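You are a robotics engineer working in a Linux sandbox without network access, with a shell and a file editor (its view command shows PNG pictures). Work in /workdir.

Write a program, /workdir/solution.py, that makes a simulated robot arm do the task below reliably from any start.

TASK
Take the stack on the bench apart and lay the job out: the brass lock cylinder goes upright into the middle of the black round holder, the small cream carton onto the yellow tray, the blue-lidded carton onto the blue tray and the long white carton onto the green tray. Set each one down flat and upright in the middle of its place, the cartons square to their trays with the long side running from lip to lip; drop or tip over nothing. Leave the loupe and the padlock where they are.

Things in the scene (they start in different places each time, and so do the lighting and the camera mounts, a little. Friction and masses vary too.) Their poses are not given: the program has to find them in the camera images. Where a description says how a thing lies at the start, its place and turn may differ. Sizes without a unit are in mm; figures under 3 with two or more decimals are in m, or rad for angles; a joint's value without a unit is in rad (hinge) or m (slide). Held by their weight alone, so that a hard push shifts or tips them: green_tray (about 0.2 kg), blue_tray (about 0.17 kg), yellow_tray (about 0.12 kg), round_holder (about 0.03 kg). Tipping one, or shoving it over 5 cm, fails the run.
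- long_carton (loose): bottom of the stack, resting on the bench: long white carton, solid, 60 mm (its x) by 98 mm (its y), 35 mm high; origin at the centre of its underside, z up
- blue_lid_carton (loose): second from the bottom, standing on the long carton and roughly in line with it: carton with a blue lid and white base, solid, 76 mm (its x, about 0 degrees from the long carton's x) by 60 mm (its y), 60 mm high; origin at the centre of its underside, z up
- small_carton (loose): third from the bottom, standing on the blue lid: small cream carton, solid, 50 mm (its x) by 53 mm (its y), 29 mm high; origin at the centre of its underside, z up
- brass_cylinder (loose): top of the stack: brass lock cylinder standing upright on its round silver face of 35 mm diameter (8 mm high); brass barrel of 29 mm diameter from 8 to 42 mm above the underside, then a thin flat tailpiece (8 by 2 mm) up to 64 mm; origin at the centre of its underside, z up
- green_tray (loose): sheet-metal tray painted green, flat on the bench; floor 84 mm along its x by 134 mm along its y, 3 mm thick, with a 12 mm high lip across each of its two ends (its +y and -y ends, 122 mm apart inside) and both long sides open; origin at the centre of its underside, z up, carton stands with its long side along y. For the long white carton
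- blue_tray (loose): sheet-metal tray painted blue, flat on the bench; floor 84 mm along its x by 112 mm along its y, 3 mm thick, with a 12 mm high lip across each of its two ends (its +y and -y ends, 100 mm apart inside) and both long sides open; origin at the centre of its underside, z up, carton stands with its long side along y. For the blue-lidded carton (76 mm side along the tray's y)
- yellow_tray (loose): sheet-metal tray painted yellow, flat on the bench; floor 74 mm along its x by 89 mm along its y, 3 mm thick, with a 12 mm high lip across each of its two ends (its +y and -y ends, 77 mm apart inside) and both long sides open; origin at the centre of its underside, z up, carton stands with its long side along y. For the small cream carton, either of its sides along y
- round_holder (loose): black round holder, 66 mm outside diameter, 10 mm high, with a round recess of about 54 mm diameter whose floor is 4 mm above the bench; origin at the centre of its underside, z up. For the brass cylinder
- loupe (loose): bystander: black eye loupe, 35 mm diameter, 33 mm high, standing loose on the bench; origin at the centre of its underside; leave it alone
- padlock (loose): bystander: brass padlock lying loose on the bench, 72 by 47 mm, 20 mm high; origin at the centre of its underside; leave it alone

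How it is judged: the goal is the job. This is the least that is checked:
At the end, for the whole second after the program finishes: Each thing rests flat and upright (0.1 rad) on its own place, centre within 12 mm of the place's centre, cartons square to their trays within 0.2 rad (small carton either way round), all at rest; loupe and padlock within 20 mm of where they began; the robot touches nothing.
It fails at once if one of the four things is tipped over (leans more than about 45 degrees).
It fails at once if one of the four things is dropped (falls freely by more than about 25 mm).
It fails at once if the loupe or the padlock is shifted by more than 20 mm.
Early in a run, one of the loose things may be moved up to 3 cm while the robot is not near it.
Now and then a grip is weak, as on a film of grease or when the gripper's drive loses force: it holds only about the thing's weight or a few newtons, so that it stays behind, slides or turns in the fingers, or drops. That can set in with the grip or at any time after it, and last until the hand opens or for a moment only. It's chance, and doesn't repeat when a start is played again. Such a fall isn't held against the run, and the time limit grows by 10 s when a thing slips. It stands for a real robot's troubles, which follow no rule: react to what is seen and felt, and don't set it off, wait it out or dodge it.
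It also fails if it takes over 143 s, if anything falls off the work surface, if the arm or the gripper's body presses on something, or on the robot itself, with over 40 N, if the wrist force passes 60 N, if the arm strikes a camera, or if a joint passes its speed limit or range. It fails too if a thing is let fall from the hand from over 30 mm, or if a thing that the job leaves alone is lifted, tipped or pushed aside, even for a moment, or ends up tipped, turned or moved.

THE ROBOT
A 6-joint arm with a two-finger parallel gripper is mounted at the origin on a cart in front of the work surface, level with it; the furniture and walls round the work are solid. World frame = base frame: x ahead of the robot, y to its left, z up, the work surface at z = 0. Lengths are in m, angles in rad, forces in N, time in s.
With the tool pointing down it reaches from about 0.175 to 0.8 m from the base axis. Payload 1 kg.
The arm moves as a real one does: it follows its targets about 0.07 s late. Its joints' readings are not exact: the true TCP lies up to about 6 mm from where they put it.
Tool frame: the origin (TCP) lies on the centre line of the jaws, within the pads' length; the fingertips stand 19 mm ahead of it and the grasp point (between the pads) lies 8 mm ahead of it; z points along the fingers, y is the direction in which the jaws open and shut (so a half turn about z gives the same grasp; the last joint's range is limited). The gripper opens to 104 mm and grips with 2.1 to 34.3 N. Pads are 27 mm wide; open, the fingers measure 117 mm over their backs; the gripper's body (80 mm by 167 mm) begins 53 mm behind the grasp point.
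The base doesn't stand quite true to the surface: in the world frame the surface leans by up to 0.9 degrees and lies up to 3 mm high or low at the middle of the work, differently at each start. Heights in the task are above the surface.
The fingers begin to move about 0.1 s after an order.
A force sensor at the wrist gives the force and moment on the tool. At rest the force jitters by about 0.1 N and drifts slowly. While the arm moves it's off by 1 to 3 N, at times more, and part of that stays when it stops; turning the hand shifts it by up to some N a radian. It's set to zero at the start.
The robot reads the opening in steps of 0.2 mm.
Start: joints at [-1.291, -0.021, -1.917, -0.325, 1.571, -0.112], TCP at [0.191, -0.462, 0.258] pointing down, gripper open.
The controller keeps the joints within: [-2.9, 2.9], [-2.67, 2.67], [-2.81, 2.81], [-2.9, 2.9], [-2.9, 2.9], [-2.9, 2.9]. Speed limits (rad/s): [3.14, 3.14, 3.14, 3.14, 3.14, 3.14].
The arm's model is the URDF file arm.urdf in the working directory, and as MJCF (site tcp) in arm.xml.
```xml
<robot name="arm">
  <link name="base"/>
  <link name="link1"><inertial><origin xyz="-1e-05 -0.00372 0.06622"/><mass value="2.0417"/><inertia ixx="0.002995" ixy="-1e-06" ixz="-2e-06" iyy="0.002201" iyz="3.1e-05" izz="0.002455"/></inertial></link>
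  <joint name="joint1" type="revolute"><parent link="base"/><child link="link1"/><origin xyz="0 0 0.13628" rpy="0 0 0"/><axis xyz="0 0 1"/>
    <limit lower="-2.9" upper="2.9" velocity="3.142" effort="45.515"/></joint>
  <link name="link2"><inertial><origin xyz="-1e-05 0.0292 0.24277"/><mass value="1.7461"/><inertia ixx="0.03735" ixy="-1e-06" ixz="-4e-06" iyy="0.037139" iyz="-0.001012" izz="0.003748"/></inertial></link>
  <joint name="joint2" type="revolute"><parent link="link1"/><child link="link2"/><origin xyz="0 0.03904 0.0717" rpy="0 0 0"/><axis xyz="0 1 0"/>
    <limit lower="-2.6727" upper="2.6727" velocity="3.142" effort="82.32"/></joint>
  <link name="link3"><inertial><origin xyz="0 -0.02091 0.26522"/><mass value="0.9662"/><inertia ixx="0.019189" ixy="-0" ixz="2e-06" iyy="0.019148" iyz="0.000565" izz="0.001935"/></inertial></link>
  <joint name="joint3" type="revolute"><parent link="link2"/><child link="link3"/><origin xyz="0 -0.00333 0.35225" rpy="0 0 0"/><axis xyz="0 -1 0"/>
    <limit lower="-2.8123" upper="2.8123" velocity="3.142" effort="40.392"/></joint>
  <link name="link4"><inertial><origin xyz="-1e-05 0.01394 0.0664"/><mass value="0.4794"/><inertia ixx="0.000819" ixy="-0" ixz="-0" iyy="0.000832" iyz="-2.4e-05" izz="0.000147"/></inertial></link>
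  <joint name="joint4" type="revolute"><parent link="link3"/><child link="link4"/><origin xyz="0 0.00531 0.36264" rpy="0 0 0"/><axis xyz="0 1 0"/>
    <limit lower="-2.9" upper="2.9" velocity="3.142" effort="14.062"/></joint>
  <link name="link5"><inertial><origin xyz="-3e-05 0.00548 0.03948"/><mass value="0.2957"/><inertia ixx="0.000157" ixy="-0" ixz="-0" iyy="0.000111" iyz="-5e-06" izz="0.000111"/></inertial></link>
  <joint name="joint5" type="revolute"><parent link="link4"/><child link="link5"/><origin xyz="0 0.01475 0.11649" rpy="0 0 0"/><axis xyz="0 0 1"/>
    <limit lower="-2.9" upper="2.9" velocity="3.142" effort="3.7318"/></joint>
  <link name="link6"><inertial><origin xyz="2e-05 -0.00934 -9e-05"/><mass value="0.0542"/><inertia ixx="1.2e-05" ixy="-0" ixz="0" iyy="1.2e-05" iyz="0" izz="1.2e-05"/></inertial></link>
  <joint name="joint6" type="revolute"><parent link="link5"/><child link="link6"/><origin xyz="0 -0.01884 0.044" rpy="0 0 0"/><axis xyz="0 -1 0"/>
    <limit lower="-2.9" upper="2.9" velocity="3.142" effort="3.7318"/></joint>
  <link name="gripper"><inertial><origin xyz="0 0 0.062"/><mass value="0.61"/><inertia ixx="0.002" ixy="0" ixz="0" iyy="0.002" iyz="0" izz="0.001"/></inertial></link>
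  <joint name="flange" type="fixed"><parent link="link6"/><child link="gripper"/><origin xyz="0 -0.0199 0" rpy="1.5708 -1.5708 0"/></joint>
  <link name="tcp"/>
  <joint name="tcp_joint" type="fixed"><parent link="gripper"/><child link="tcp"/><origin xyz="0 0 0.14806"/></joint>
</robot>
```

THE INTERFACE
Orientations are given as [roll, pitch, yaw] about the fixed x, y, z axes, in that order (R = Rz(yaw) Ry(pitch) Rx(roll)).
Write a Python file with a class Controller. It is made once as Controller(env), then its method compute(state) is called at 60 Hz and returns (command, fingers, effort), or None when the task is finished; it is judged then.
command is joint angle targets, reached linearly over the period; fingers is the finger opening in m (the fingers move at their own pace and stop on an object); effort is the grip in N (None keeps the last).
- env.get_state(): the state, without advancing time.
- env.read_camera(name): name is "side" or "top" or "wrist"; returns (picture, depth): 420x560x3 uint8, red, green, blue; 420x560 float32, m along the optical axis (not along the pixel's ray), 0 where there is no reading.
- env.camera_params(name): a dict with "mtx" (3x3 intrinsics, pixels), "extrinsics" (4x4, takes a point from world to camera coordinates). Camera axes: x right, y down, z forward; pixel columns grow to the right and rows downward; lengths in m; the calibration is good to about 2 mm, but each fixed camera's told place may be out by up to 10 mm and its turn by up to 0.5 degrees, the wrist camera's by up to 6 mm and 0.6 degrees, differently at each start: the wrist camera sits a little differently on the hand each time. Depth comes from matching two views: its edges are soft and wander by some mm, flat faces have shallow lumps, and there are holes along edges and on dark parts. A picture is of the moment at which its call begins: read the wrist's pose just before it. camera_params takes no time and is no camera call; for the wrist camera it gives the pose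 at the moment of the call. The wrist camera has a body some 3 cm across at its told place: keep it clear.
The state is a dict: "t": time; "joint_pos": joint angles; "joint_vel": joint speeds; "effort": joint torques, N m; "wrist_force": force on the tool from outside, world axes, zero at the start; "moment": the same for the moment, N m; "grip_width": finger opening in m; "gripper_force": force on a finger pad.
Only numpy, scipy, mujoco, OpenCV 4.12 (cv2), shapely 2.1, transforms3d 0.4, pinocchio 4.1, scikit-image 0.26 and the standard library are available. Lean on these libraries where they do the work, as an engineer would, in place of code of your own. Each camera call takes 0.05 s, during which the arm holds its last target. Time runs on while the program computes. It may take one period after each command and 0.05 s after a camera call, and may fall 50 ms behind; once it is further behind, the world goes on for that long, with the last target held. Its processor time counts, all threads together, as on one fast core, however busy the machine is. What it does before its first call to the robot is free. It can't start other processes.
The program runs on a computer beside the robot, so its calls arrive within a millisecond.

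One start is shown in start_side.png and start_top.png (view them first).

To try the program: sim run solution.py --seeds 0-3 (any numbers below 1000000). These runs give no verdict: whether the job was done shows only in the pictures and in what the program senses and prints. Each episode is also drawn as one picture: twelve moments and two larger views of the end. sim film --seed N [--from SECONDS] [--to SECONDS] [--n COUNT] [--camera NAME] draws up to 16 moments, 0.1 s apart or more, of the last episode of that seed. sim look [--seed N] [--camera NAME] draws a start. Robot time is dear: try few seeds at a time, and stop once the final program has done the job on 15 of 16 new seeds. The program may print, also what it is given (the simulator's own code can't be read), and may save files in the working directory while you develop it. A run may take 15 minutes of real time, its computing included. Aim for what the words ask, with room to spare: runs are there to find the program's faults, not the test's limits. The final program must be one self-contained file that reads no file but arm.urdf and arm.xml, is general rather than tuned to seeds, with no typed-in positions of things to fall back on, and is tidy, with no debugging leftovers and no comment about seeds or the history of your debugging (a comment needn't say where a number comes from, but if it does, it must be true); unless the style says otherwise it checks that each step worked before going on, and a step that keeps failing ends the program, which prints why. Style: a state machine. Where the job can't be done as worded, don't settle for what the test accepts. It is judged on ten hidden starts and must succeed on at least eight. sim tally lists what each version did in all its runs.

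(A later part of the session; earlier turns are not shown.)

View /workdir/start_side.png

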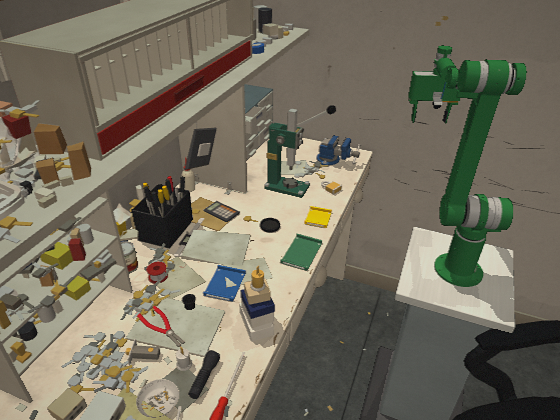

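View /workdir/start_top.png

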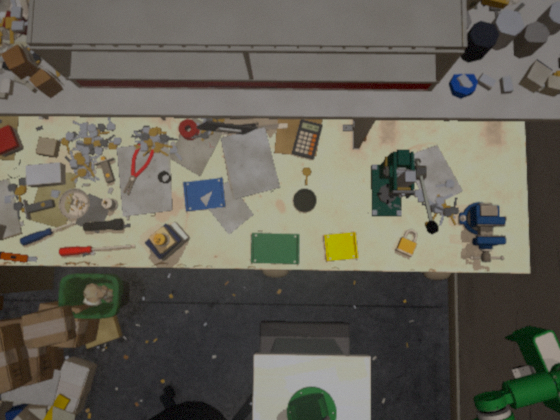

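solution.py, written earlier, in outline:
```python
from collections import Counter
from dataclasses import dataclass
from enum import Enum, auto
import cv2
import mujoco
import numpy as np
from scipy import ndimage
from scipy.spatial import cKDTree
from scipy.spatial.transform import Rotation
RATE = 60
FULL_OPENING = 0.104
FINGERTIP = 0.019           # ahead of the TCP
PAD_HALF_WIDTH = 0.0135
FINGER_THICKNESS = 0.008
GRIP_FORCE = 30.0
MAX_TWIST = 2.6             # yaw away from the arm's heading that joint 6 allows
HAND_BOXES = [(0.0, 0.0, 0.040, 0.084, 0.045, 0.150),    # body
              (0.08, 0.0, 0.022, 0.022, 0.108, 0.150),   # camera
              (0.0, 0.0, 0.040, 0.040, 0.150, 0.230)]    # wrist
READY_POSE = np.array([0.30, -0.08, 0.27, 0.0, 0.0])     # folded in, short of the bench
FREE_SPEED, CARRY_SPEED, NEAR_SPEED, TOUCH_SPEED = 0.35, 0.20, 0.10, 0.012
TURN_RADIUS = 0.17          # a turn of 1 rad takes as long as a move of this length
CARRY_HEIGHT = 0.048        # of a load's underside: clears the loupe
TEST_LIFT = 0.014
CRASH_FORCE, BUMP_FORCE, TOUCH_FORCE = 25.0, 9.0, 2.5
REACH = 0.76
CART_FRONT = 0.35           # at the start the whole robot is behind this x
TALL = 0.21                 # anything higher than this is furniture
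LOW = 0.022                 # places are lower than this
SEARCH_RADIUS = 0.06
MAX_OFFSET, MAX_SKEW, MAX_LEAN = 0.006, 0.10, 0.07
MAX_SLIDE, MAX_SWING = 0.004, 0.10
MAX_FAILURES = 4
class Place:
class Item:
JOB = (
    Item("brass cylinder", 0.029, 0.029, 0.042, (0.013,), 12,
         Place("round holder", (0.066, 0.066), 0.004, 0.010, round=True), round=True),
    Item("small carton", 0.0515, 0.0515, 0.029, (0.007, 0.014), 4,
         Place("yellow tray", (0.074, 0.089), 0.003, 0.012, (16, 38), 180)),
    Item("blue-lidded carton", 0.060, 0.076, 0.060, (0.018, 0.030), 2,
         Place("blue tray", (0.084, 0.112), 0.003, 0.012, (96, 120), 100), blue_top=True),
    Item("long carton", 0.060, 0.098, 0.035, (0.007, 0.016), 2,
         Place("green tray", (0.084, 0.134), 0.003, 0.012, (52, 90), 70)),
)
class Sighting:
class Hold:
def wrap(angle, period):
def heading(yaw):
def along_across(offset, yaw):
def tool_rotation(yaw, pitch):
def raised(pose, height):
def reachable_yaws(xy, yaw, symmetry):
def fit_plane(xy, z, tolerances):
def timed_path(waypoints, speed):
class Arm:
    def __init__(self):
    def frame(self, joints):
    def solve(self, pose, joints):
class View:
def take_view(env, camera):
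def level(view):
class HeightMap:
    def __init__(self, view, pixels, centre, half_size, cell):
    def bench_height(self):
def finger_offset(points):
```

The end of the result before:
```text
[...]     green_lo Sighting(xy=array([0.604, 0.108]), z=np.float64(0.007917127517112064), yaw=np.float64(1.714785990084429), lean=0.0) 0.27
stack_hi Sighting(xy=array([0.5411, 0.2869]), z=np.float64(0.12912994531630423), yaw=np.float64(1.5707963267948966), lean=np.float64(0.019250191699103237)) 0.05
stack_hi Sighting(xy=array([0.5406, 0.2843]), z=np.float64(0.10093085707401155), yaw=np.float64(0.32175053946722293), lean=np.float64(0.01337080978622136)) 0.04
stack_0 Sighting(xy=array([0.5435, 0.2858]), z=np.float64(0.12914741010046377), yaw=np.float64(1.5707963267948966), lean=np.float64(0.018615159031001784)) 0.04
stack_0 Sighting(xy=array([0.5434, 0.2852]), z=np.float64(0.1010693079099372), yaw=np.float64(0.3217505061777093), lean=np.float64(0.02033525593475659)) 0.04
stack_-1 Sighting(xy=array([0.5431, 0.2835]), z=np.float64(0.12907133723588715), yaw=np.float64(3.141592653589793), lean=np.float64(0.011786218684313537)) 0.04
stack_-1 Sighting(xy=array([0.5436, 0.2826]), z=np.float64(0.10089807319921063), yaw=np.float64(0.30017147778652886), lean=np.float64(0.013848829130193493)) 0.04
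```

```bash
cd /workdir; cat > dev/hook.py <<'E'

import pickle as _pk, time as _tm
_Base=Controller
class _Env:
    def __init__(s,e): s.e=e; s.log=[]; s.tag=''
    def get_state(s): return s.e.get_state()
    def camera_params(s,n): return s.e.camera_params(n)
    def read_camera(s,n):
        st=s.e.get_state();p=s.e.camera_params(n);r=s.e.read_camera(n);s.log.append((s.tag,n,st,p)+tuple(r));return r
class Controller(_Base):
    def __init__(s,env):
        super().__init__(_Env(env)); s.tr=[]; s.ev=[]
        for n in 'survey find_place find_item grasp lift carry align set_down release verify recover'.split():
            setattr(s,n,s._w(n,getattr(s,n)))
    def _w(s,n,f):
        def g():
            s.env.tag=n+':'+s.item.name[:5]; pl=s.item.place
            r=yield from f()
            np.set_printoptions(precision=4,suppress=True,legacy='1.25')
            F=lambda o:o and {k:np.round(v,4) for k,v in vars(o).items()}
            s.ev.append('%.1f %s pose %s w %.4f gf %.0f F %s | %s'%(s.sensed['t'],s.env.tag,s.pose,s.sensed['grip_width'],s.sensed['gripper_force'],s.sensed['wrist_force'].round(1),
               {'find_place':F(s.places.get(pl)),'find_item':F(s.item_at),'lift':F(s.hold),'align':(F(s.hold),F(s.places.get(pl)))}.get(n,'')))
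            return r
        return g
    def compute(s,st):
        r=None
        try: r=super().compute(st)
        finally:
            s.tr.append((st,s.pose,s.env.tag))
            if r is None:
                f='/workdir/dev/r_%d'%(_tm.time()*1000%1e9);print(f)
                _pk.dump((s.env.log,s.tr),open(f+'.pkl','wb'));open(f+'.txt','w').write('\n'.join(s.ev)+'\n')
        return r
E
cat > dev/go.sh <<'E'
cd /workdir; cat solution.py dev/hook.py > dev/logged.py; sim run dev/logged.py --seeds $1
E
time sh dev/go.sh 1-2; cat dev/r_*.txt
```

```text
seed 1: ran (66.66 s, 3.64 s of it while the program computed)
  peaks (forces smoothed over 0.04 s; joint_speed as a share of its limit): {'wrist_N': 5.24, 'joint_speed': 0.79}
  printed:
    [  18.9 s] brass cylinder on the round holder: 0.5 mm off centre, 0.00 rad off square, leaning 0.01 rad
    [  35.1 s] small carton on the yellow tray: 1.0 mm off centre, 0.04 rad off square, leaning 0.01 rad
    [  50.6 s] blue-lidded carton on the blue tray: 1.7 mm off centre, 0.00 rad off square, leaning 0.01 rad
    [  64.9 s] long carton on the green tray: 1.2 mm off centre, 0.01 rad off square, leaning 0.01 rad
    [  64.9 s] job done
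    /workdir/dev/r_216078762
seed 2: ran (72.42 s, 3.7 s of it while the program computed)
  peaks (forces smoothed over 0.04 s; joint_speed as a share of its limit): {'wrist_N': 3.18, 'joint_speed': 0.81}
  printed:
    [  18.2 s] brass cylinder on the round holder: 1.1 mm off centre, 0.00 rad off square, leaning 0.02 rad
    [  37.7 s] small carton on the yellow tray: 1.8 mm off centre, 0.01 rad off square, leaning 0.02 rad
    [  54.1 s] blue-lidded carton on the blue tray: 2.6 mm off centre, 0.00 rad off square, leaning 0.02 rad
    [  70.7 s] long carton on the green tray: 1.1 mm off centre, 0.01 rad off square, leaning 0.02 rad
    [  70.7 s] job done
    /workdir/dev/r_216085742
seed 1 drawn, picture: /workdir/pics/film_5_1.png
seed 2 drawn, picture: /workdir/pics/film_5_2.png
2 run
3.2 survey:brass pose [ 0.3  -0.08  0.27  0.    0.  ] w 0.1038 gf 0 F [ 0.5  0.7 -0. ] | 
6.3 find_place:brass pose [ 0.6095  0.3315  0.144  -1.5708  0.    ] w 0.1038 gf 0 F [-0.8  0.  -0.3] | {'xy': array([0.618, 0.297]), 'z': 0.0054, 'yaw': 0.0, 'lean': 0.0}
8.7 find_item:brass pose [ 0.493   0.239   0.256  -1.5708  0.    ] w 0.1038 gf 0 F [-0.5  0.2  0.2] | {'xy': array([0.4991, 0.2027]), 'z': 0.1245, 'yaw': 0.7854, 'lean': 0.0158}
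10.9 grasp:brass pose [ 0.4991  0.2027  0.1565 -1.8326  0.    ] w 0.0284 gf 30 F [0.2 0.2 0.6] | 
11.7 lift:brass pose [ 0.4991  0.2027  0.1705 -1.8326  0.    ] w 0.0284 gf 30 F [-0.3 -0.2 -1.1] | {'x': -0.0015, 'z': 0.0325, 'pitch': -0.0074}
13.8 carry:brass pose [ 0.6368  0.3295  0.0819 -2.0944  0.    ] w 0.0284 gf 30 F [ 0.  -0.1 -0.8] | 
13.9 align:brass pose [ 0.6368  0.3295  0.0819 -2.0944  0.    ] w 0.0284 gf 30 F [-0.2 -0.1 -1. ] | ({'x': -0.0014, 'z': 0.0326, 'pitch': -0.0047}, {'xy': array([0.6175, 0.2975]), 'z': 0.0054, 'yaw': 0.0, 'lean': 0.0})
16.2 set_down:brass pose [ 0.6168  0.2963  0.0344 -2.0944  0.    ] w 0.0284 gf 30 F [-1.4 -0.2  1.6] | 
17.4 release:brass pose [ 0.6168  0.2963  0.0964 -2.0944  0.    ] w 0.0410 gf 0 F [-0.4 -0.1  0.1] | 
18.9 verify:brass pose [ 0.6175  0.3225  0.1474 -1.5708  0.    ] w 0.1038 gf 0 F [ 0.1 -0.6  0.2] | 
21.8 find_place:small pose [ 0.4265 -0.0465  0.143  -1.5708  0.    ] w 0.1038 gf 0 F [-0.1  0.2  0.3] | {'xy': array([ 0.435, -0.081]), 'z': 0.0055, 'yaw': 1.5708, 'lean': 0.0}
23.9 find_item:small pose [ 0.493   0.239   0.214  -1.5708  0.    ] w 0.1038 gf 0 F [ 0.  -0.1  0.1] | {'xy': array([0.4997, 0.2066]), 'z': 0.0966, 'yaw': 1.8158, 'lean': 0.0072}
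27.3 grasp:small pose [0.4997 0.2066 0.1226 0.245  0.    ] w 0.0529 gf 30 F [ 0.4  1.4 -0.4] | 
28.1 lift:small pose [0.4997 0.2066 0.1366 0.245  0.    ] w 0.0529 gf 30 F [ 0.4  0.9 -2.6] | {'x': -0.0011, 'z': 0.0266, 'pitch': -0.0084}
30.4 carry:small pose [ 0.435  -0.1074  0.0771  1.5708  0.    ] w 0.0529 gf 30 F [ 0.2  1.3 -2. ] | 
30.6 align:small pose [ 0.435  -0.1074  0.0771  1.5708  0.    ] w 0.0529 gf 30 F [-0.1  1.2 -2.4] | ({'x': -0.0012, 'z': 0.0265, 'pitch': -0.0093}, {'xy': array([ 0.4345, -0.0815]), 'z': 0.0052, 'yaw': 1.5446, 'lean': 0.0})
32.7 set_down:small pose [ 0.4345 -0.0803  0.03    1.5446  0.    ] w 0.0529 gf 30 F [-2.6  1.5  1.8] | 
33.8 release:small pose [ 0.4345 -0.0803  0.079   1.5446  0.    ] w 0.0649 gf 0 F [-0.2  1.1  0.2] | 
35.1 verify:small pose [ 0.4338 -0.1065  0.1881  1.5446  0.    ] w 0.1038 gf 0 F [-0.2  0.9  0.3] | 
38.1 find_place:blue- pose [0.5285 0.4015 0.143  1.5708 0.    ] w 0.1038 gf 0 F [-0.7  1.2  0.4] | {'xy': array([0.539, 0.417]), 'z': 0.0049, 'yaw': 1.5708, 'lean': 0.0}
40.0 find_item:blue- pose [0.4924 0.1891 0.185  1.5446 0.    ] w 0.1038 gf 0 F [-0.5  0.8 -0.1] | {'xy': array([0.4981, 0.2099]), 'z': 0.0371, 'yaw': 0.0624, 'lean': 0.009}
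43.4 grasp:blue- pose [0.4981 0.2099 0.0741 0.0624 0.    ] w 0.0597 gf 30 F [0.1 0.6 0.3] | 
44.1 lift:blue- pose [0.4981 0.2099 0.0881 0.0624 0.    ] w 0.0597 gf 30 F [ 0.1  0.6 -1.8] | {'x': -0.0003, 'z': 0.0377, 'pitch': -0.0079}
46.0 carry:blue- pose [0.539  0.4013 0.0875 1.5708 0.    ] w 0.0597 gf 30 F [-0.4  0.8 -1.9] | 
46.2 align:blue- pose [0.539  0.4013 0.0875 1.5708 0.    ] w 0.0597 gf 30 F [-0.9  1.  -1.9] | ({'x': -0.0004, 'z': 0.0377, 'pitch': -0.0088}, {'xy': array([0.5385, 0.4175]), 'z': 0.0052, 'yaw': 1.5839, 'lean': 0.0})
48.1 set_down:blue- pose [0.5385 0.4179 0.0412 1.5839 0.    ] w 0.0597 gf 30 F [-1.1  0.1  1.4] | 
49.5 release:blue- pose [0.5385 0.4179 0.1212 1.5839 0.    ] w 0.0720 gf 0 F [-0.4  0.9 -0. ] | 
50.6 verify:blue- pose [0.5388 0.3925 0.1652 1.5839 0.    ] w 0.1038 gf 0 F [-0.   0.8  0.9] | 
52.8 find_place:long  pose [0.5105 0.0595 0.143  1.5708 0.    ] w 0.1038 gf 0 F [-0.5  1.1  0.3] | {'xy': array([0.511, 0.054]), 'z': 0.0047, 'yaw': 1.5097, 'lean': 0.0}
54.5 find_item:long  pose [0.4933 0.189  0.125  1.5839 0.    ] w 0.1038 gf 0 F [-0.3  1.1  0.3] | {'xy': array([0.4936, 0.2091]), 'z': 0.0017, 'yaw': 0.0, 'lean': 0.0105}
57.8 grasp:long  pose [ 0.4936  0.2091  0.0277 -0.      0.    ] w 0.0595 gf 30 F [0.3 0.8 0.5] | 
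58.5 lift:long  pose [ 0.4936  0.2091  0.0417 -0.      0.    ] w 0.0595 gf 30 F [ 0.1  0.8 -1.5] | {'x': 0.0003, 'z': 0.0266, 'pitch': -0.0083}
60.5 carry:long  pose [0.5107 0.0487 0.0763 1.5097 0.    ] w 0.0595 gf 30 F [-0.6  0.1 -1.5] | 
60.6 align:long  pose [0.5107 0.0487 0.0763 1.5097 0.    ] w 0.0595 gf 30 F [-0.7  1.4 -1.4] | ({'x': 0.0002, 'z': 0.0266, 'pitch': -0.0088}, {'xy': array([0.5105, 0.0535]), 'z': 0.0047, 'yaw': 1.5097, 'lean': 0.0})
62.6 set_down:long  pose [0.5105 0.0533 0.0291 1.5097 0.    ] w 0.0595 gf 30 F [-1.5  0.5  2.9] | 
63.8 release:long  pose [0.5105 0.0533 0.0841 1.5097 0.    ] w 0.0720 gf 0 F [-0.3  1.1  0.8] | 
64.9 verify:long  pose [0.509  0.0285 0.1397 1.5097 0.    ] w 0.1038 gf 0 F [-0.4  1.   0.4] | 
3.3 survey:brass pose [ 0.3  -0.08  0.27  0.    0.  ] w 0.1038 gf 0 F [ 0.2 -0.1  0.2] | 
5.2 find_place:brass pose [0.4795 0.0185 0.174  0.     0.    ] w 0.1038 gf 0 F [0.1 0.1 0.1] | {'xy': array([0.498, 0.017]), 'z': 0.0042, 'yaw': 0.0, 'lean': 0.0}
6.8 find_item:brass pose [ 0.4416 -0.1002  0.256  -0.5236  0.    ] w 0.1038 gf 0 F [0.6 0.1 0.3] | {'xy': array([ 0.4583, -0.1135]), 'z': 0.1211, 'yaw': 2.1112, 'lean': 0.0222}
11.1 grasp:brass pose [ 0.4583 -0.1135  0.1531  2.1112  0.    ] w 0.0284 gf 30 F [-0.2 -0.1  0.3] | 
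11.8 lift:brass pose [ 0.4583 -0.1135  0.1671  2.1112  0.    ] w 0.0284 gf 30 F [-0.2 -0.1 -0.9] | {'x': 0.0026, 'z': 0.0328, 'pitch': 0.0046}
13.2 carry:brass pose [ 0.498  -0.0246  0.0966  1.5708  0.    ] w 0.0284 gf 30 F [-0.2 -0.1 -0.9] | 
13.3 align:brass pose [ 0.498  -0.0246  0.0966  1.5708  0.    ] w 0.0284 gf 30 F [-0.3  0.1 -1.1] | ({'x': 0.0025, 'z': 0.0328, 'pitch': 0.0008}, {'xy': array([0.4985, 0.0185]), 'z': 0.0041, 'yaw': 0.0, 'lean': 0.0})
15.8 set_down:brass pose [0.4985 0.016  0.0337 1.5708 0.    ] w 0.0284 gf 30 F [-1.3  0.1  1.7] | 
17.0 release:brass pose [0.4985 0.016  0.0957 1.5708 0.    ] w 0.0410 gf 0 F [-0.1 -0.2  0. ] | 
18.2 verify:brass pose [ 0.4985 -0.0065  0.1676  1.5708  0.    ] w 0.1038 gf 0 F [-0.1 -0.2  0.3] | 
20.8 find_place:small pose [ 0.5679  0.3404  0.143  -1.4661  0.    ] w 0.1038 gf 0 F [-0.  -0.2  0.2] | {'xy': array([0.573, 0.341]), 'z': 0.0074, 'yaw': 1.6493, 'lean': 0.0}
23.5 find_item:small pose [ 0.4633 -0.0877  0.214  -1.5708  0.    ] w 0.1038 gf 0 F [-0.1 -0.3  0.4] | {'xy': array([ 0.4573, -0.1073]), 'z': 0.0932, 'yaw': 0.661, 'lean': 0.0061}
28.6 grasp:small pose [ 0.4573 -0.1073  0.1192  2.2318  0.    ] w 0.0529 gf 30 F [0.2 0.7 0.3] | 
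29.3 lift:small pose [ 0.4573 -0.1073  0.1332  2.2318  0.    ] w 0.0529 gf 30 F [-0.4 -0.2 -2.4] | {'x': -0.0009, 'z': 0.0271, 'pitch': 0.0011}
32.4 carry:small pose [0.5751 0.3145 0.0796 1.6493 0.    ] w 0.0529 gf 30 F [-0.3  0.6 -2.3] | 
32.5 align:small pose [0.5751 0.3145 0.0796 1.6493 0.    ] w 0.0529 gf 30 F [-0.7  0.1 -2.2] | ({'x': -0.001, 'z': 0.0272, 'pitch': -0.0}, {'xy': array([0.5745, 0.3425]), 'z': 0.0081, 'yaw': 1.6493, 'lean': 0.0})
34.8 set_down:small pose [0.5744 0.3435 0.0326 1.6493 0.    ] w 0.0529 gf 30 F [-1.4 -0.7  0.3] | 
35.9 release:small pose [0.5744 0.3435 0.0816 1.6493 0.    ] w 0.0649 gf 0 F [0.1 0.2 0.1] | 
37.7 verify:small pose [0.5496 0.3405 0.1371 0.0785 0.    ] w 0.1038 gf 0 F [-0.1  0.2  0.1] | 
40.4 find_place:blue- pose [ 0.6013 -0.075   0.1889  1.3614  0.    ] w 0.1038 gf 0 F [-0.2 -0.  -0.2] | {'xy': array([ 0.603, -0.054]), 'z': 0.0028, 'yaw': 1.3483, 'lean': 0.0}
43.3 find_item:blue- pose [ 0.4613 -0.0878  0.185  -1.4923  0.    ] w 0.1038 gf 0 F [-0.2 -0.4  0.3] | {'xy': array([ 0.4584, -0.1055]), 'z': 0.0337, 'yaw': 2.3775, 'lean': 0.0053}
46.0 grasp:blue- pose [ 0.4584 -0.1055  0.0707 -0.7641  0.    ] w 0.0600 gf 30 F [0.3 1.1 0.4] | 
46.8 lift:blue- pose [ 0.4584 -0.1055  0.0847 -0.7641  0.    ] w 0.0600 gf 30 F [-0.3 -0.1 -2.5] | {'x': 0.0006, 'z': 0.0381, 'pitch': 0.0042}
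49.4 carry:blue- pose [ 0.5993 -0.0702  0.0859  1.3483  0.    ] w 0.0600 gf 30 F [-0.3  0.2 -2.6] | 
49.5 align:blue- pose [ 0.5993 -0.0702  0.0859  1.3483  0.    ] w 0.0600 gf 30 F [-0.1 -0.  -2.4] | ({'x': 0.0006, 'z': 0.0381, 'pitch': 0.0041}, {'xy': array([ 0.6035, -0.0535]), 'z': 0.0038, 'yaw': 1.3614, 'lean': 0.0})
51.6 set_down:blue- pose [ 0.6034 -0.0541  0.0395  1.3614  0.    ] w 0.0600 gf 30 F [-1.3  0.2  0.8] | 
52.9 release:blue- pose [ 0.6034 -0.0541  0.1195  1.3614  0.    ] w 0.0720 gf 0 F [-0.1  0.1  0.2] | 
54.1 verify:blue- pose [ 0.5983 -0.078   0.187   1.3614  0.    ] w 0.1038 gf 0 F [-0.3  0.1  0.2] | 
56.2 find_place:long  pose [0.5833 0.111  0.143  1.3614 0.    ] w 0.1038 gf 0 F [-0.3  0.1  0.5] | {'xy': array([0.585, 0.136]), 'z': 0.005, 'yaw': 1.3003, 'lean': 0.0}
58.5 find_item:long  pose [ 0.4388 -0.1075  0.125  -0.2094  0.    ] w 0.1038 gf 0 F [ 0.5 -0.3  0.4] | {'xy': array([ 0.46  , -0.1096]), 'z': -0.0018, 'yaw': 2.2832, 'lean': 0.0131}
62.5 grasp:long  pose [ 0.46   -0.1096  0.0332  2.2832  0.    ] w 0.0597 gf 30 F [0.1 0.  0.1] | 
63.3 lift:long  pose [ 0.46   -0.1096  0.0472  2.2832  0.    ] w 0.0597 gf 30 F [-0.9  0.2 -1.8] | {'x': 0.0016, 'z': 0.0361, 'pitch': 0.0015}
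65.7 carry:long  pose [0.5832 0.1296 0.0861 1.3003 0.    ] w 0.0595 gf 30 F [ 0.3  0.4 -1.8] | 
65.9 align:long  pose [0.5832 0.1296 0.0861 1.3003 0.    ] w 0.0595 gf 30 F [-0.4  0.2 -2.1] | ({'x': 0.0017, 'z': 0.0404, 'pitch': -0.0073}, {'xy': array([0.5835, 0.1365]), 'z': 0.006, 'yaw': 1.2872, 'lean': 0.0})
67.9 set_down:long  pose [0.583  0.1348 0.0433 1.2872 0.    ] w 0.0595 gf 30 F [-1.   0.   1.3] | 
69.0 release:long  pose [0.583  0.1348 0.0983 1.2872 0.    ] w 0.0720 gf 0 F [-0.1  0.2  0.2] | 
70.7 verify:long  pose [0.5765 0.1125 0.141  1.2872 0.    ] w 0.1038 gf 0 F [-0.1  0.   0.2] | 

real	1m32.272s
user	0m0.039s
sys	0m0.006s
```

View /workdir/pics/film_5_2.png

```bash
cd /workdir; cat > dev/tr.py <<'E'
import pickle,sys,numpy as np
sys.path.insert(0,'.');from solution import Arm
np.set_printoptions(precision=1,suppress=True,linewidth=170)
log,tr=pickle.load(open('dev/r_%s.pkl'%sys.argv[1],'rb'));a=Arm()
V=np.array([abs(s['joint_vel']) for s,_,_ in tr]);print(V.max(0),[round(tr[i][0]['t'],1) for i in V.argmax(0)])
for s,p,tag in tr[::int(sys.argv[4])]:
    if float(sys.argv[2])<s['t']<float(sys.argv[3]):print('%.2f'%s['t'],tag,p[:3]*1000,round(p[3],2),a.frame(s['joint_pos'])[0]*1000,s['wrist_force'],'%.1f %.1f'%(s['grip_width']*1e3,s['gripper_force']))
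E
python3 dev/tr.py 216085742 63 68.6 5
cat > dev/sh.py <<'E'
import pickle,sys,numpy as np,cv2
log,tr=pickle.load(open('dev/r_%s.pkl'%sys.argv[1],'rb'));o=[]
for i,(tag,n,st,p,im,dp) in enumerate(log):
    if float(sys.argv[2])<=st['t']<=float(sys.argv[3]) and (len(sys.argv)<5 or tag[:4] in sys.argv[4]):
        m=im[...,::-1].copy();cv2.putText(m,'%d %s %.1f'%(i,tag,st['t']),(5,20),0,.7,(0,0,255),2);o.append(cv2.resize(m,(448,336)))
while len(o)%4:o.append(o[0]*0)
cv2.imwrite('dev/o.png',np.vstack([np.hstack(o[i:i+4]) for i in range(0,len(o),4)]))
E
python3 dev/sh.py 216085742 0 99 align,verify
```

View /workdir/dev/o.png

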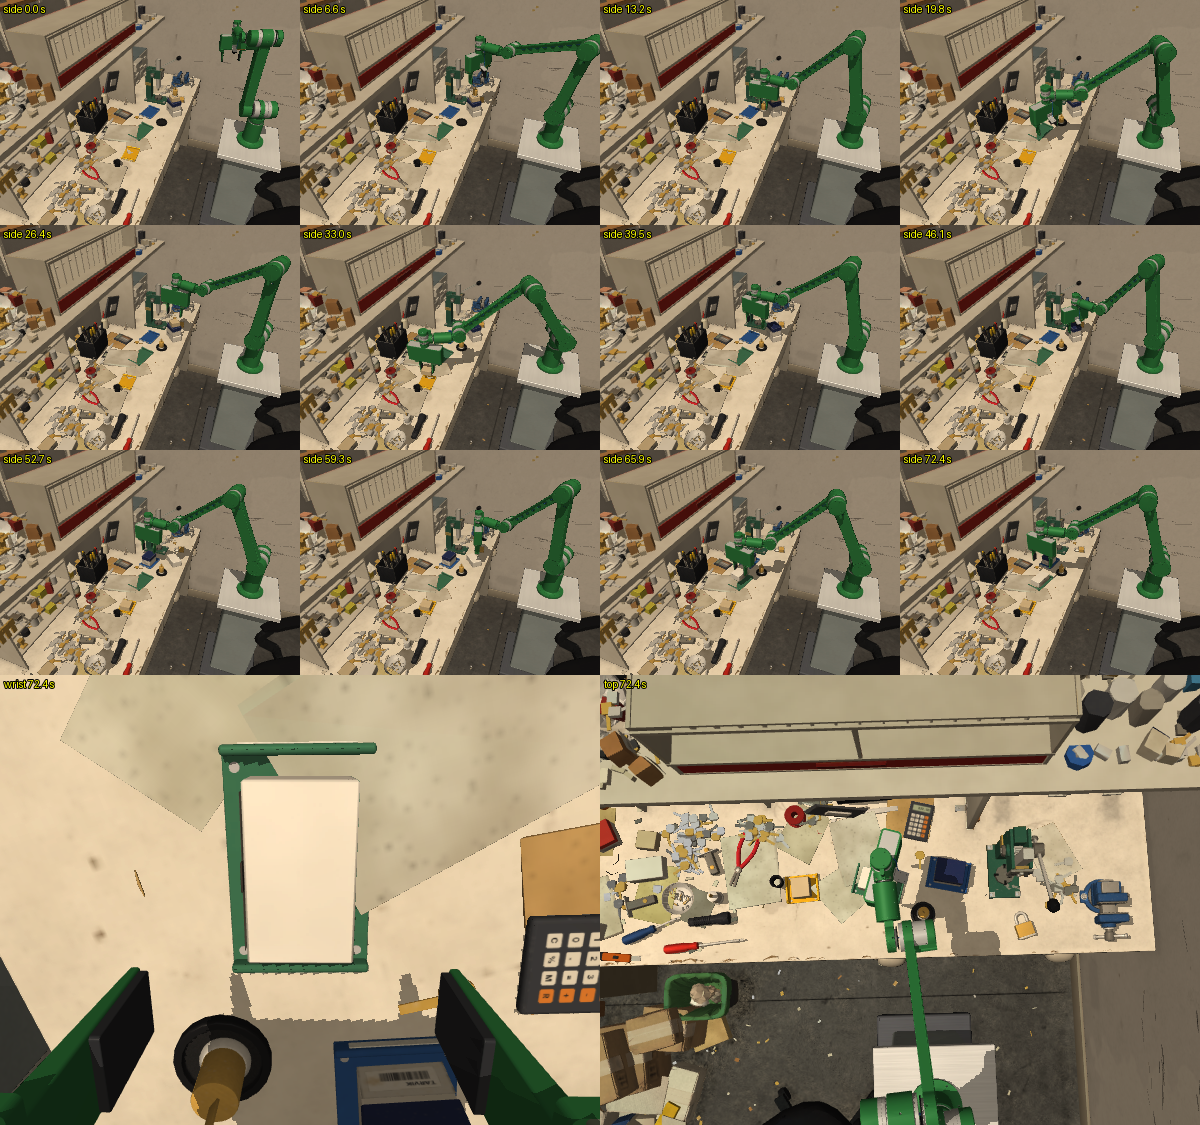

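```text
[1.  1.2 1.1 0.9 0.5 2.5] [2.8, 4.4, 21.6, 3.8, 4.2, 19.2]
63.07 lift:long  [ 460.  -109.6   47.2] 2.28 [ 458.8 -109.2   45.6] [ 0.2  0.4 -1. ] 59.7 30.0
63.15 lift:long  [ 460.  -109.6   47.2] 2.28 [ 459.1 -109.3   46.3] [-0.2  0.1 -1.3] 59.7 30.0
63.23 lift:long  [ 460.  -109.6   47.2] 2.28 [ 459.2 -109.4   46.5] [-0.7  0.  -1.5] 59.7 30.0
63.37 carry:long  [ 460.  -109.6   47.2] 2.28 [ 459.5 -109.5   46.7] [-0.4  0.2 -1.8] 59.7 30.0
63.45 carry:long  [ 460.  -109.6   48. ] 2.28 [ 459.7 -109.5   47. ] [-0.2  0.  -1.5] 59.7 30.0
63.53 carry:long  [ 460.  -109.6   53. ] 2.28 [ 459.5 -109.4   48. ] [ 0.6  0.1 -2.5] 59.7 30.0
63.62 carry:long  [ 460.1 -109.2   64.6] 2.28 [ 459.1 -109.3   53. ] [ 0.3 -0.1 -3.1] 59.7 30.0
63.70 carry:long  [ 461.1 -106.4   77.4] 2.27 [ 459.5 -109.1   64.5] [ 0.4  0.7 -1.3] 59.7 30.0
63.78 carry:long  [463.6 -97.3  84.6] 2.23 [ 461.1 -108.3   77.6] [-1.6 -0.5 -2.2] 59.7 30.0
63.87 carry:long  [465.7 -83.6  87.9] 2.18 [463.9 -99.6  85.4] [ 0.5  0.4 -0.9] 59.7 30.0
63.95 carry:long  [465.5 -70.5  93.5] 2.12 [465.5 -85.9  88.9] [-0.3  0.4 -2.6] 59.7 30.0
64.03 carry:long  [463.9 -58.1 101.4] 2.07 [466.4 -71.3  95.2] [ 1.5 -1.8 -2.4] 59.7 30.0
64.12 carry:long  [461.8 -45.3 109. ] 2.02 [465.1 -58.4 103.1] [-1.3 -1.3 -1.8] 59.7 30.0
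64.20 carry:long  [460.5 -32.5 115.7] 1.97 [463.4 -45.7 110.7] [-1.6  0.9 -2.9] 59.7 30.0
64.28 carry:long  [460.  -18.4 119.9] 1.91 [462.2 -32.5 117.4] [ 0.7  0.8 -2. ] 59.7 30.0
64.37 carry:long  [460.   -2.4 120.9] 1.84 [461.7 -19.1 121.6] [-1.2 -0.2 -2.1] 59.7 30.0
64.45 carry:long  [460.   14.2 121. ] 1.77 [461.6  -3.7 122.8] [ 0.1  0.1 -0.6] 59.7 30.0
64.53 carry:long  [460.1  30.9 121. ] 1.71 [461.3  12.5 122.7] [-0.5 -1.2 -0.4] 59.7 30.0
64.62 carry:long  [461.2  47.3 121. ] 1.64 [460.7  29.6 122.5] [-0.8  0.4 -0.6] 59.7 30.0
64.70 carry:long  [465.5  62.7 121. ] 1.58 [461.6  47.7 122.4] [ 0.7  1.2 -1.2] 59.7 30.0
64.78 carry:long  [474.5  75.9 120.9] 1.52 [466.   62.9 122.3] [0.4 1.3 0.6] 59.7 30.0
64.87 carry:long  [486.2  86.3 119.7] 1.48 [475.   76.2 122.3] [-1.4  1.4  0.5] 59.7 30.0
64.95 carry:long  [497.4  93.8 114.1] 1.45 [486.8  86.6 121.3] [-1.2  0.8 -0.5] 59.7 30.0
65.03 carry:long  [507.1  99.1 103.4] 1.43 [498.2  94.1 115.8] [-1.5  0.4 -0.8] 59.7 30.0
65.12 carry:long  [517.6 104.1  93. ] 1.41 [507.8  99.5 105.2] [-0.9 -0.9 -2.8] 59.7 30.0
65.20 carry:long  [530.6 109.8  87.5] 1.38 [517.5 104.4  94.4] [-2.9  0.4 -2.8] 59.7 30.0
65.28 carry:long  [545.5 115.9  86.2] 1.36 [530.4 110.   88.6] [-0.9  0.2 -1.8] 59.7 30.0
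65.37 carry:long  [560.8 121.6  86.1] 1.33 [545.7 116.1  87.6] [-3.3 -1.6 -2.7] 59.7 30.0
65.45 carry:long  [574.  126.4  86.1] 1.31 [561.2 121.8  87.9] [ 0.4 -2.1 -2.5] 59.7 30.0
65.53 carry:long  [581.3 129.   86.1] 1.3 [574.2 126.5  88.3] [-0.3  1.  -2.5] 59.7 30.0
65.62 carry:long  [583.1 129.6  86.1] 1.3 [581.3 129.   88.4] [-0.1  0.4 -1.3] 59.7 15.7
65.70 carry:long  [583.2 129.6  86.1] 1.3 [583.1 129.7  87.7] [-0.4  0.3 -2. ] 59.5 30.0
65.78 align:long  [583.2 129.6  86.1] 1.3 [583.1 129.6  86.9] [-0.1  0.5 -1.9] 59.5 30.0
65.87 align:long  [583.2 129.6  86.1] 1.3 [583.1 129.6  86.6] [-0.1  0.3 -1.9] 59.5 30.0
66.23 set_down:long  [583.2 129.7  86.1] 1.3 [583.2 129.6  86.2] [-0.3  0.3 -2. ] 59.5 30.0
66.32 set_down:long  [583.2 131.4  85.7] 1.3 [583.2 129.7  86.1] [-0.1  0.4 -1.9] 59.5 30.0
66.40 set_down:long  [583.  134.3  81.9] 1.29 [583.4 130.8  85.5] [-0.1 -0.4 -1.7] 59.5 30.0
66.48 set_down:long  [583.  134.8  74.2] 1.29 [583.9 132.9  81.9] [-1.   0.  -2.5] 59.5 30.0
66.57 set_down:long  [583.  134.8  65.8] 1.29 [584.2 135.9  75.2] [ 0.4  2.1 -1.9] 59.5 30.0
66.65 set_down:long  [583.  134.8  57.8] 1.29 [583.8 135.3  66.3] [ 0.4  0.3 -2.6] 59.5 30.0
66.73 set_down:long  [583.  134.8  53.1] 1.29 [583.2 135.7  57.9] [ 0.2  0.7 -1.9] 59.5 30.0
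66.82 set_down:long  [583.  134.8  52.3] 1.29 [582.6 135.4  52.7] [-0.5  0.8 -2. ] 59.5 30.0
66.90 set_down:long  [583.  134.8  52.3] 1.29 [582.9 135.5  52.2] [-0.3  0.  -1.9] 59.5 30.0
66.98 set_down:long  [583.  134.8  52.3] 1.29 [582.9 135.5  52.2] [-0.7  0.3 -2. ] 59.5 30.0
67.07 set_down:long  [583.  134.8  52.3] 1.29 [583.  135.4  52.2] [-0.4  0.5 -1.9] 59.5 30.0
67.15 set_down:long  [583.  134.8  51.9] 1.29 [583.  135.2  52.2] [-0.5  0.4 -1.8] 59.5 30.0
67.23 set_down:long  [583.  134.8  50.9] 1.29 [583.3 135.1  52.2] [-0.3  0.4 -1.7] 59.5 30.0
67.32 set_down:long  [583.  134.8  49.9] 1.29 [583.3 135.   51.4] [ 0.  -0.  -1.9] 59.5 30.0
67.40 set_down:long  [583.  134.8  48.9] 1.29 [583.2 134.9  50.2] [ 0.1  0.4 -1.7] 59.5 30.0
67.48 set_down:long  [583.  134.8  47.9] 1.29 [583.1 134.9  49.1] [-0.8  0.6 -2.1] 59.5 30.0
67.57 set_down:long  [583.  134.8  46.9] 1.29 [583.1 134.8  48. ] [-0.3  0.3 -1.9] 59.5 30.0
67.65 set_down:long  [583.  134.8  45.9] 1.29 [583.1 134.8  47. ] [-0.3 -0.1 -1.8] 59.5 30.0
67.73 set_down:long  [583.  134.8  44.9] 1.29 [583.  134.8  45.9] [-0.2  0.  -1.9] 59.5 30.0
67.82 set_down:long  [583.  134.8  43.9] 1.29 [583.2 134.8  45.1] [-0.6 -0.2 -0.4] 59.5 30.0
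67.90 release:long  [583.  134.8  43.3] 1.29 [583.6 134.8  44.8] [-1.2  0.1  1.9] 59.5 30.0
67.98 release:long  [583.  134.8  43.3] 1.29 [583.8 134.9  44.7] [-1.8 -0.5  2.8] 59.5 30.0
68.07 release:long  [583.  134.8  43.3] 1.29 [583.5 134.7  44. ] [-0.5  0.1  0.4] 68.7 0.0
68.15 release:long  [583.  134.8  43.3] 1.29 [583.4 134.7  43.7] [-0.3 -0.   0.3] 71.3 0.0
68.23 release:long  [583.  134.8  43.3] 1.29 [583.4 134.8  43.6] [0.2 0.3 0.4] 71.8 0.0
68.32 release:long  [583.  134.8  43.3] 1.29 [583.3 134.8  43.6] [-0.   0.1  0.2] 72.0 0.0
68.40 release:long  [583.  134.8  44. ] 1.29 [583.3 134.7  43.5] [-0.3  0.4  0.2] 72.0 0.0
68.48 release:long  [583.  134.8  48.6] 1.29 [582.7 134.7  43.2] [-0.4 -0.2 -0.4] 72.0 0.0
68.57 release:long  [583.  134.8  59. ] 1.29 [581.8 134.5  46.8] [-0.4  0.6 -0.1] 72.0 0.0
```

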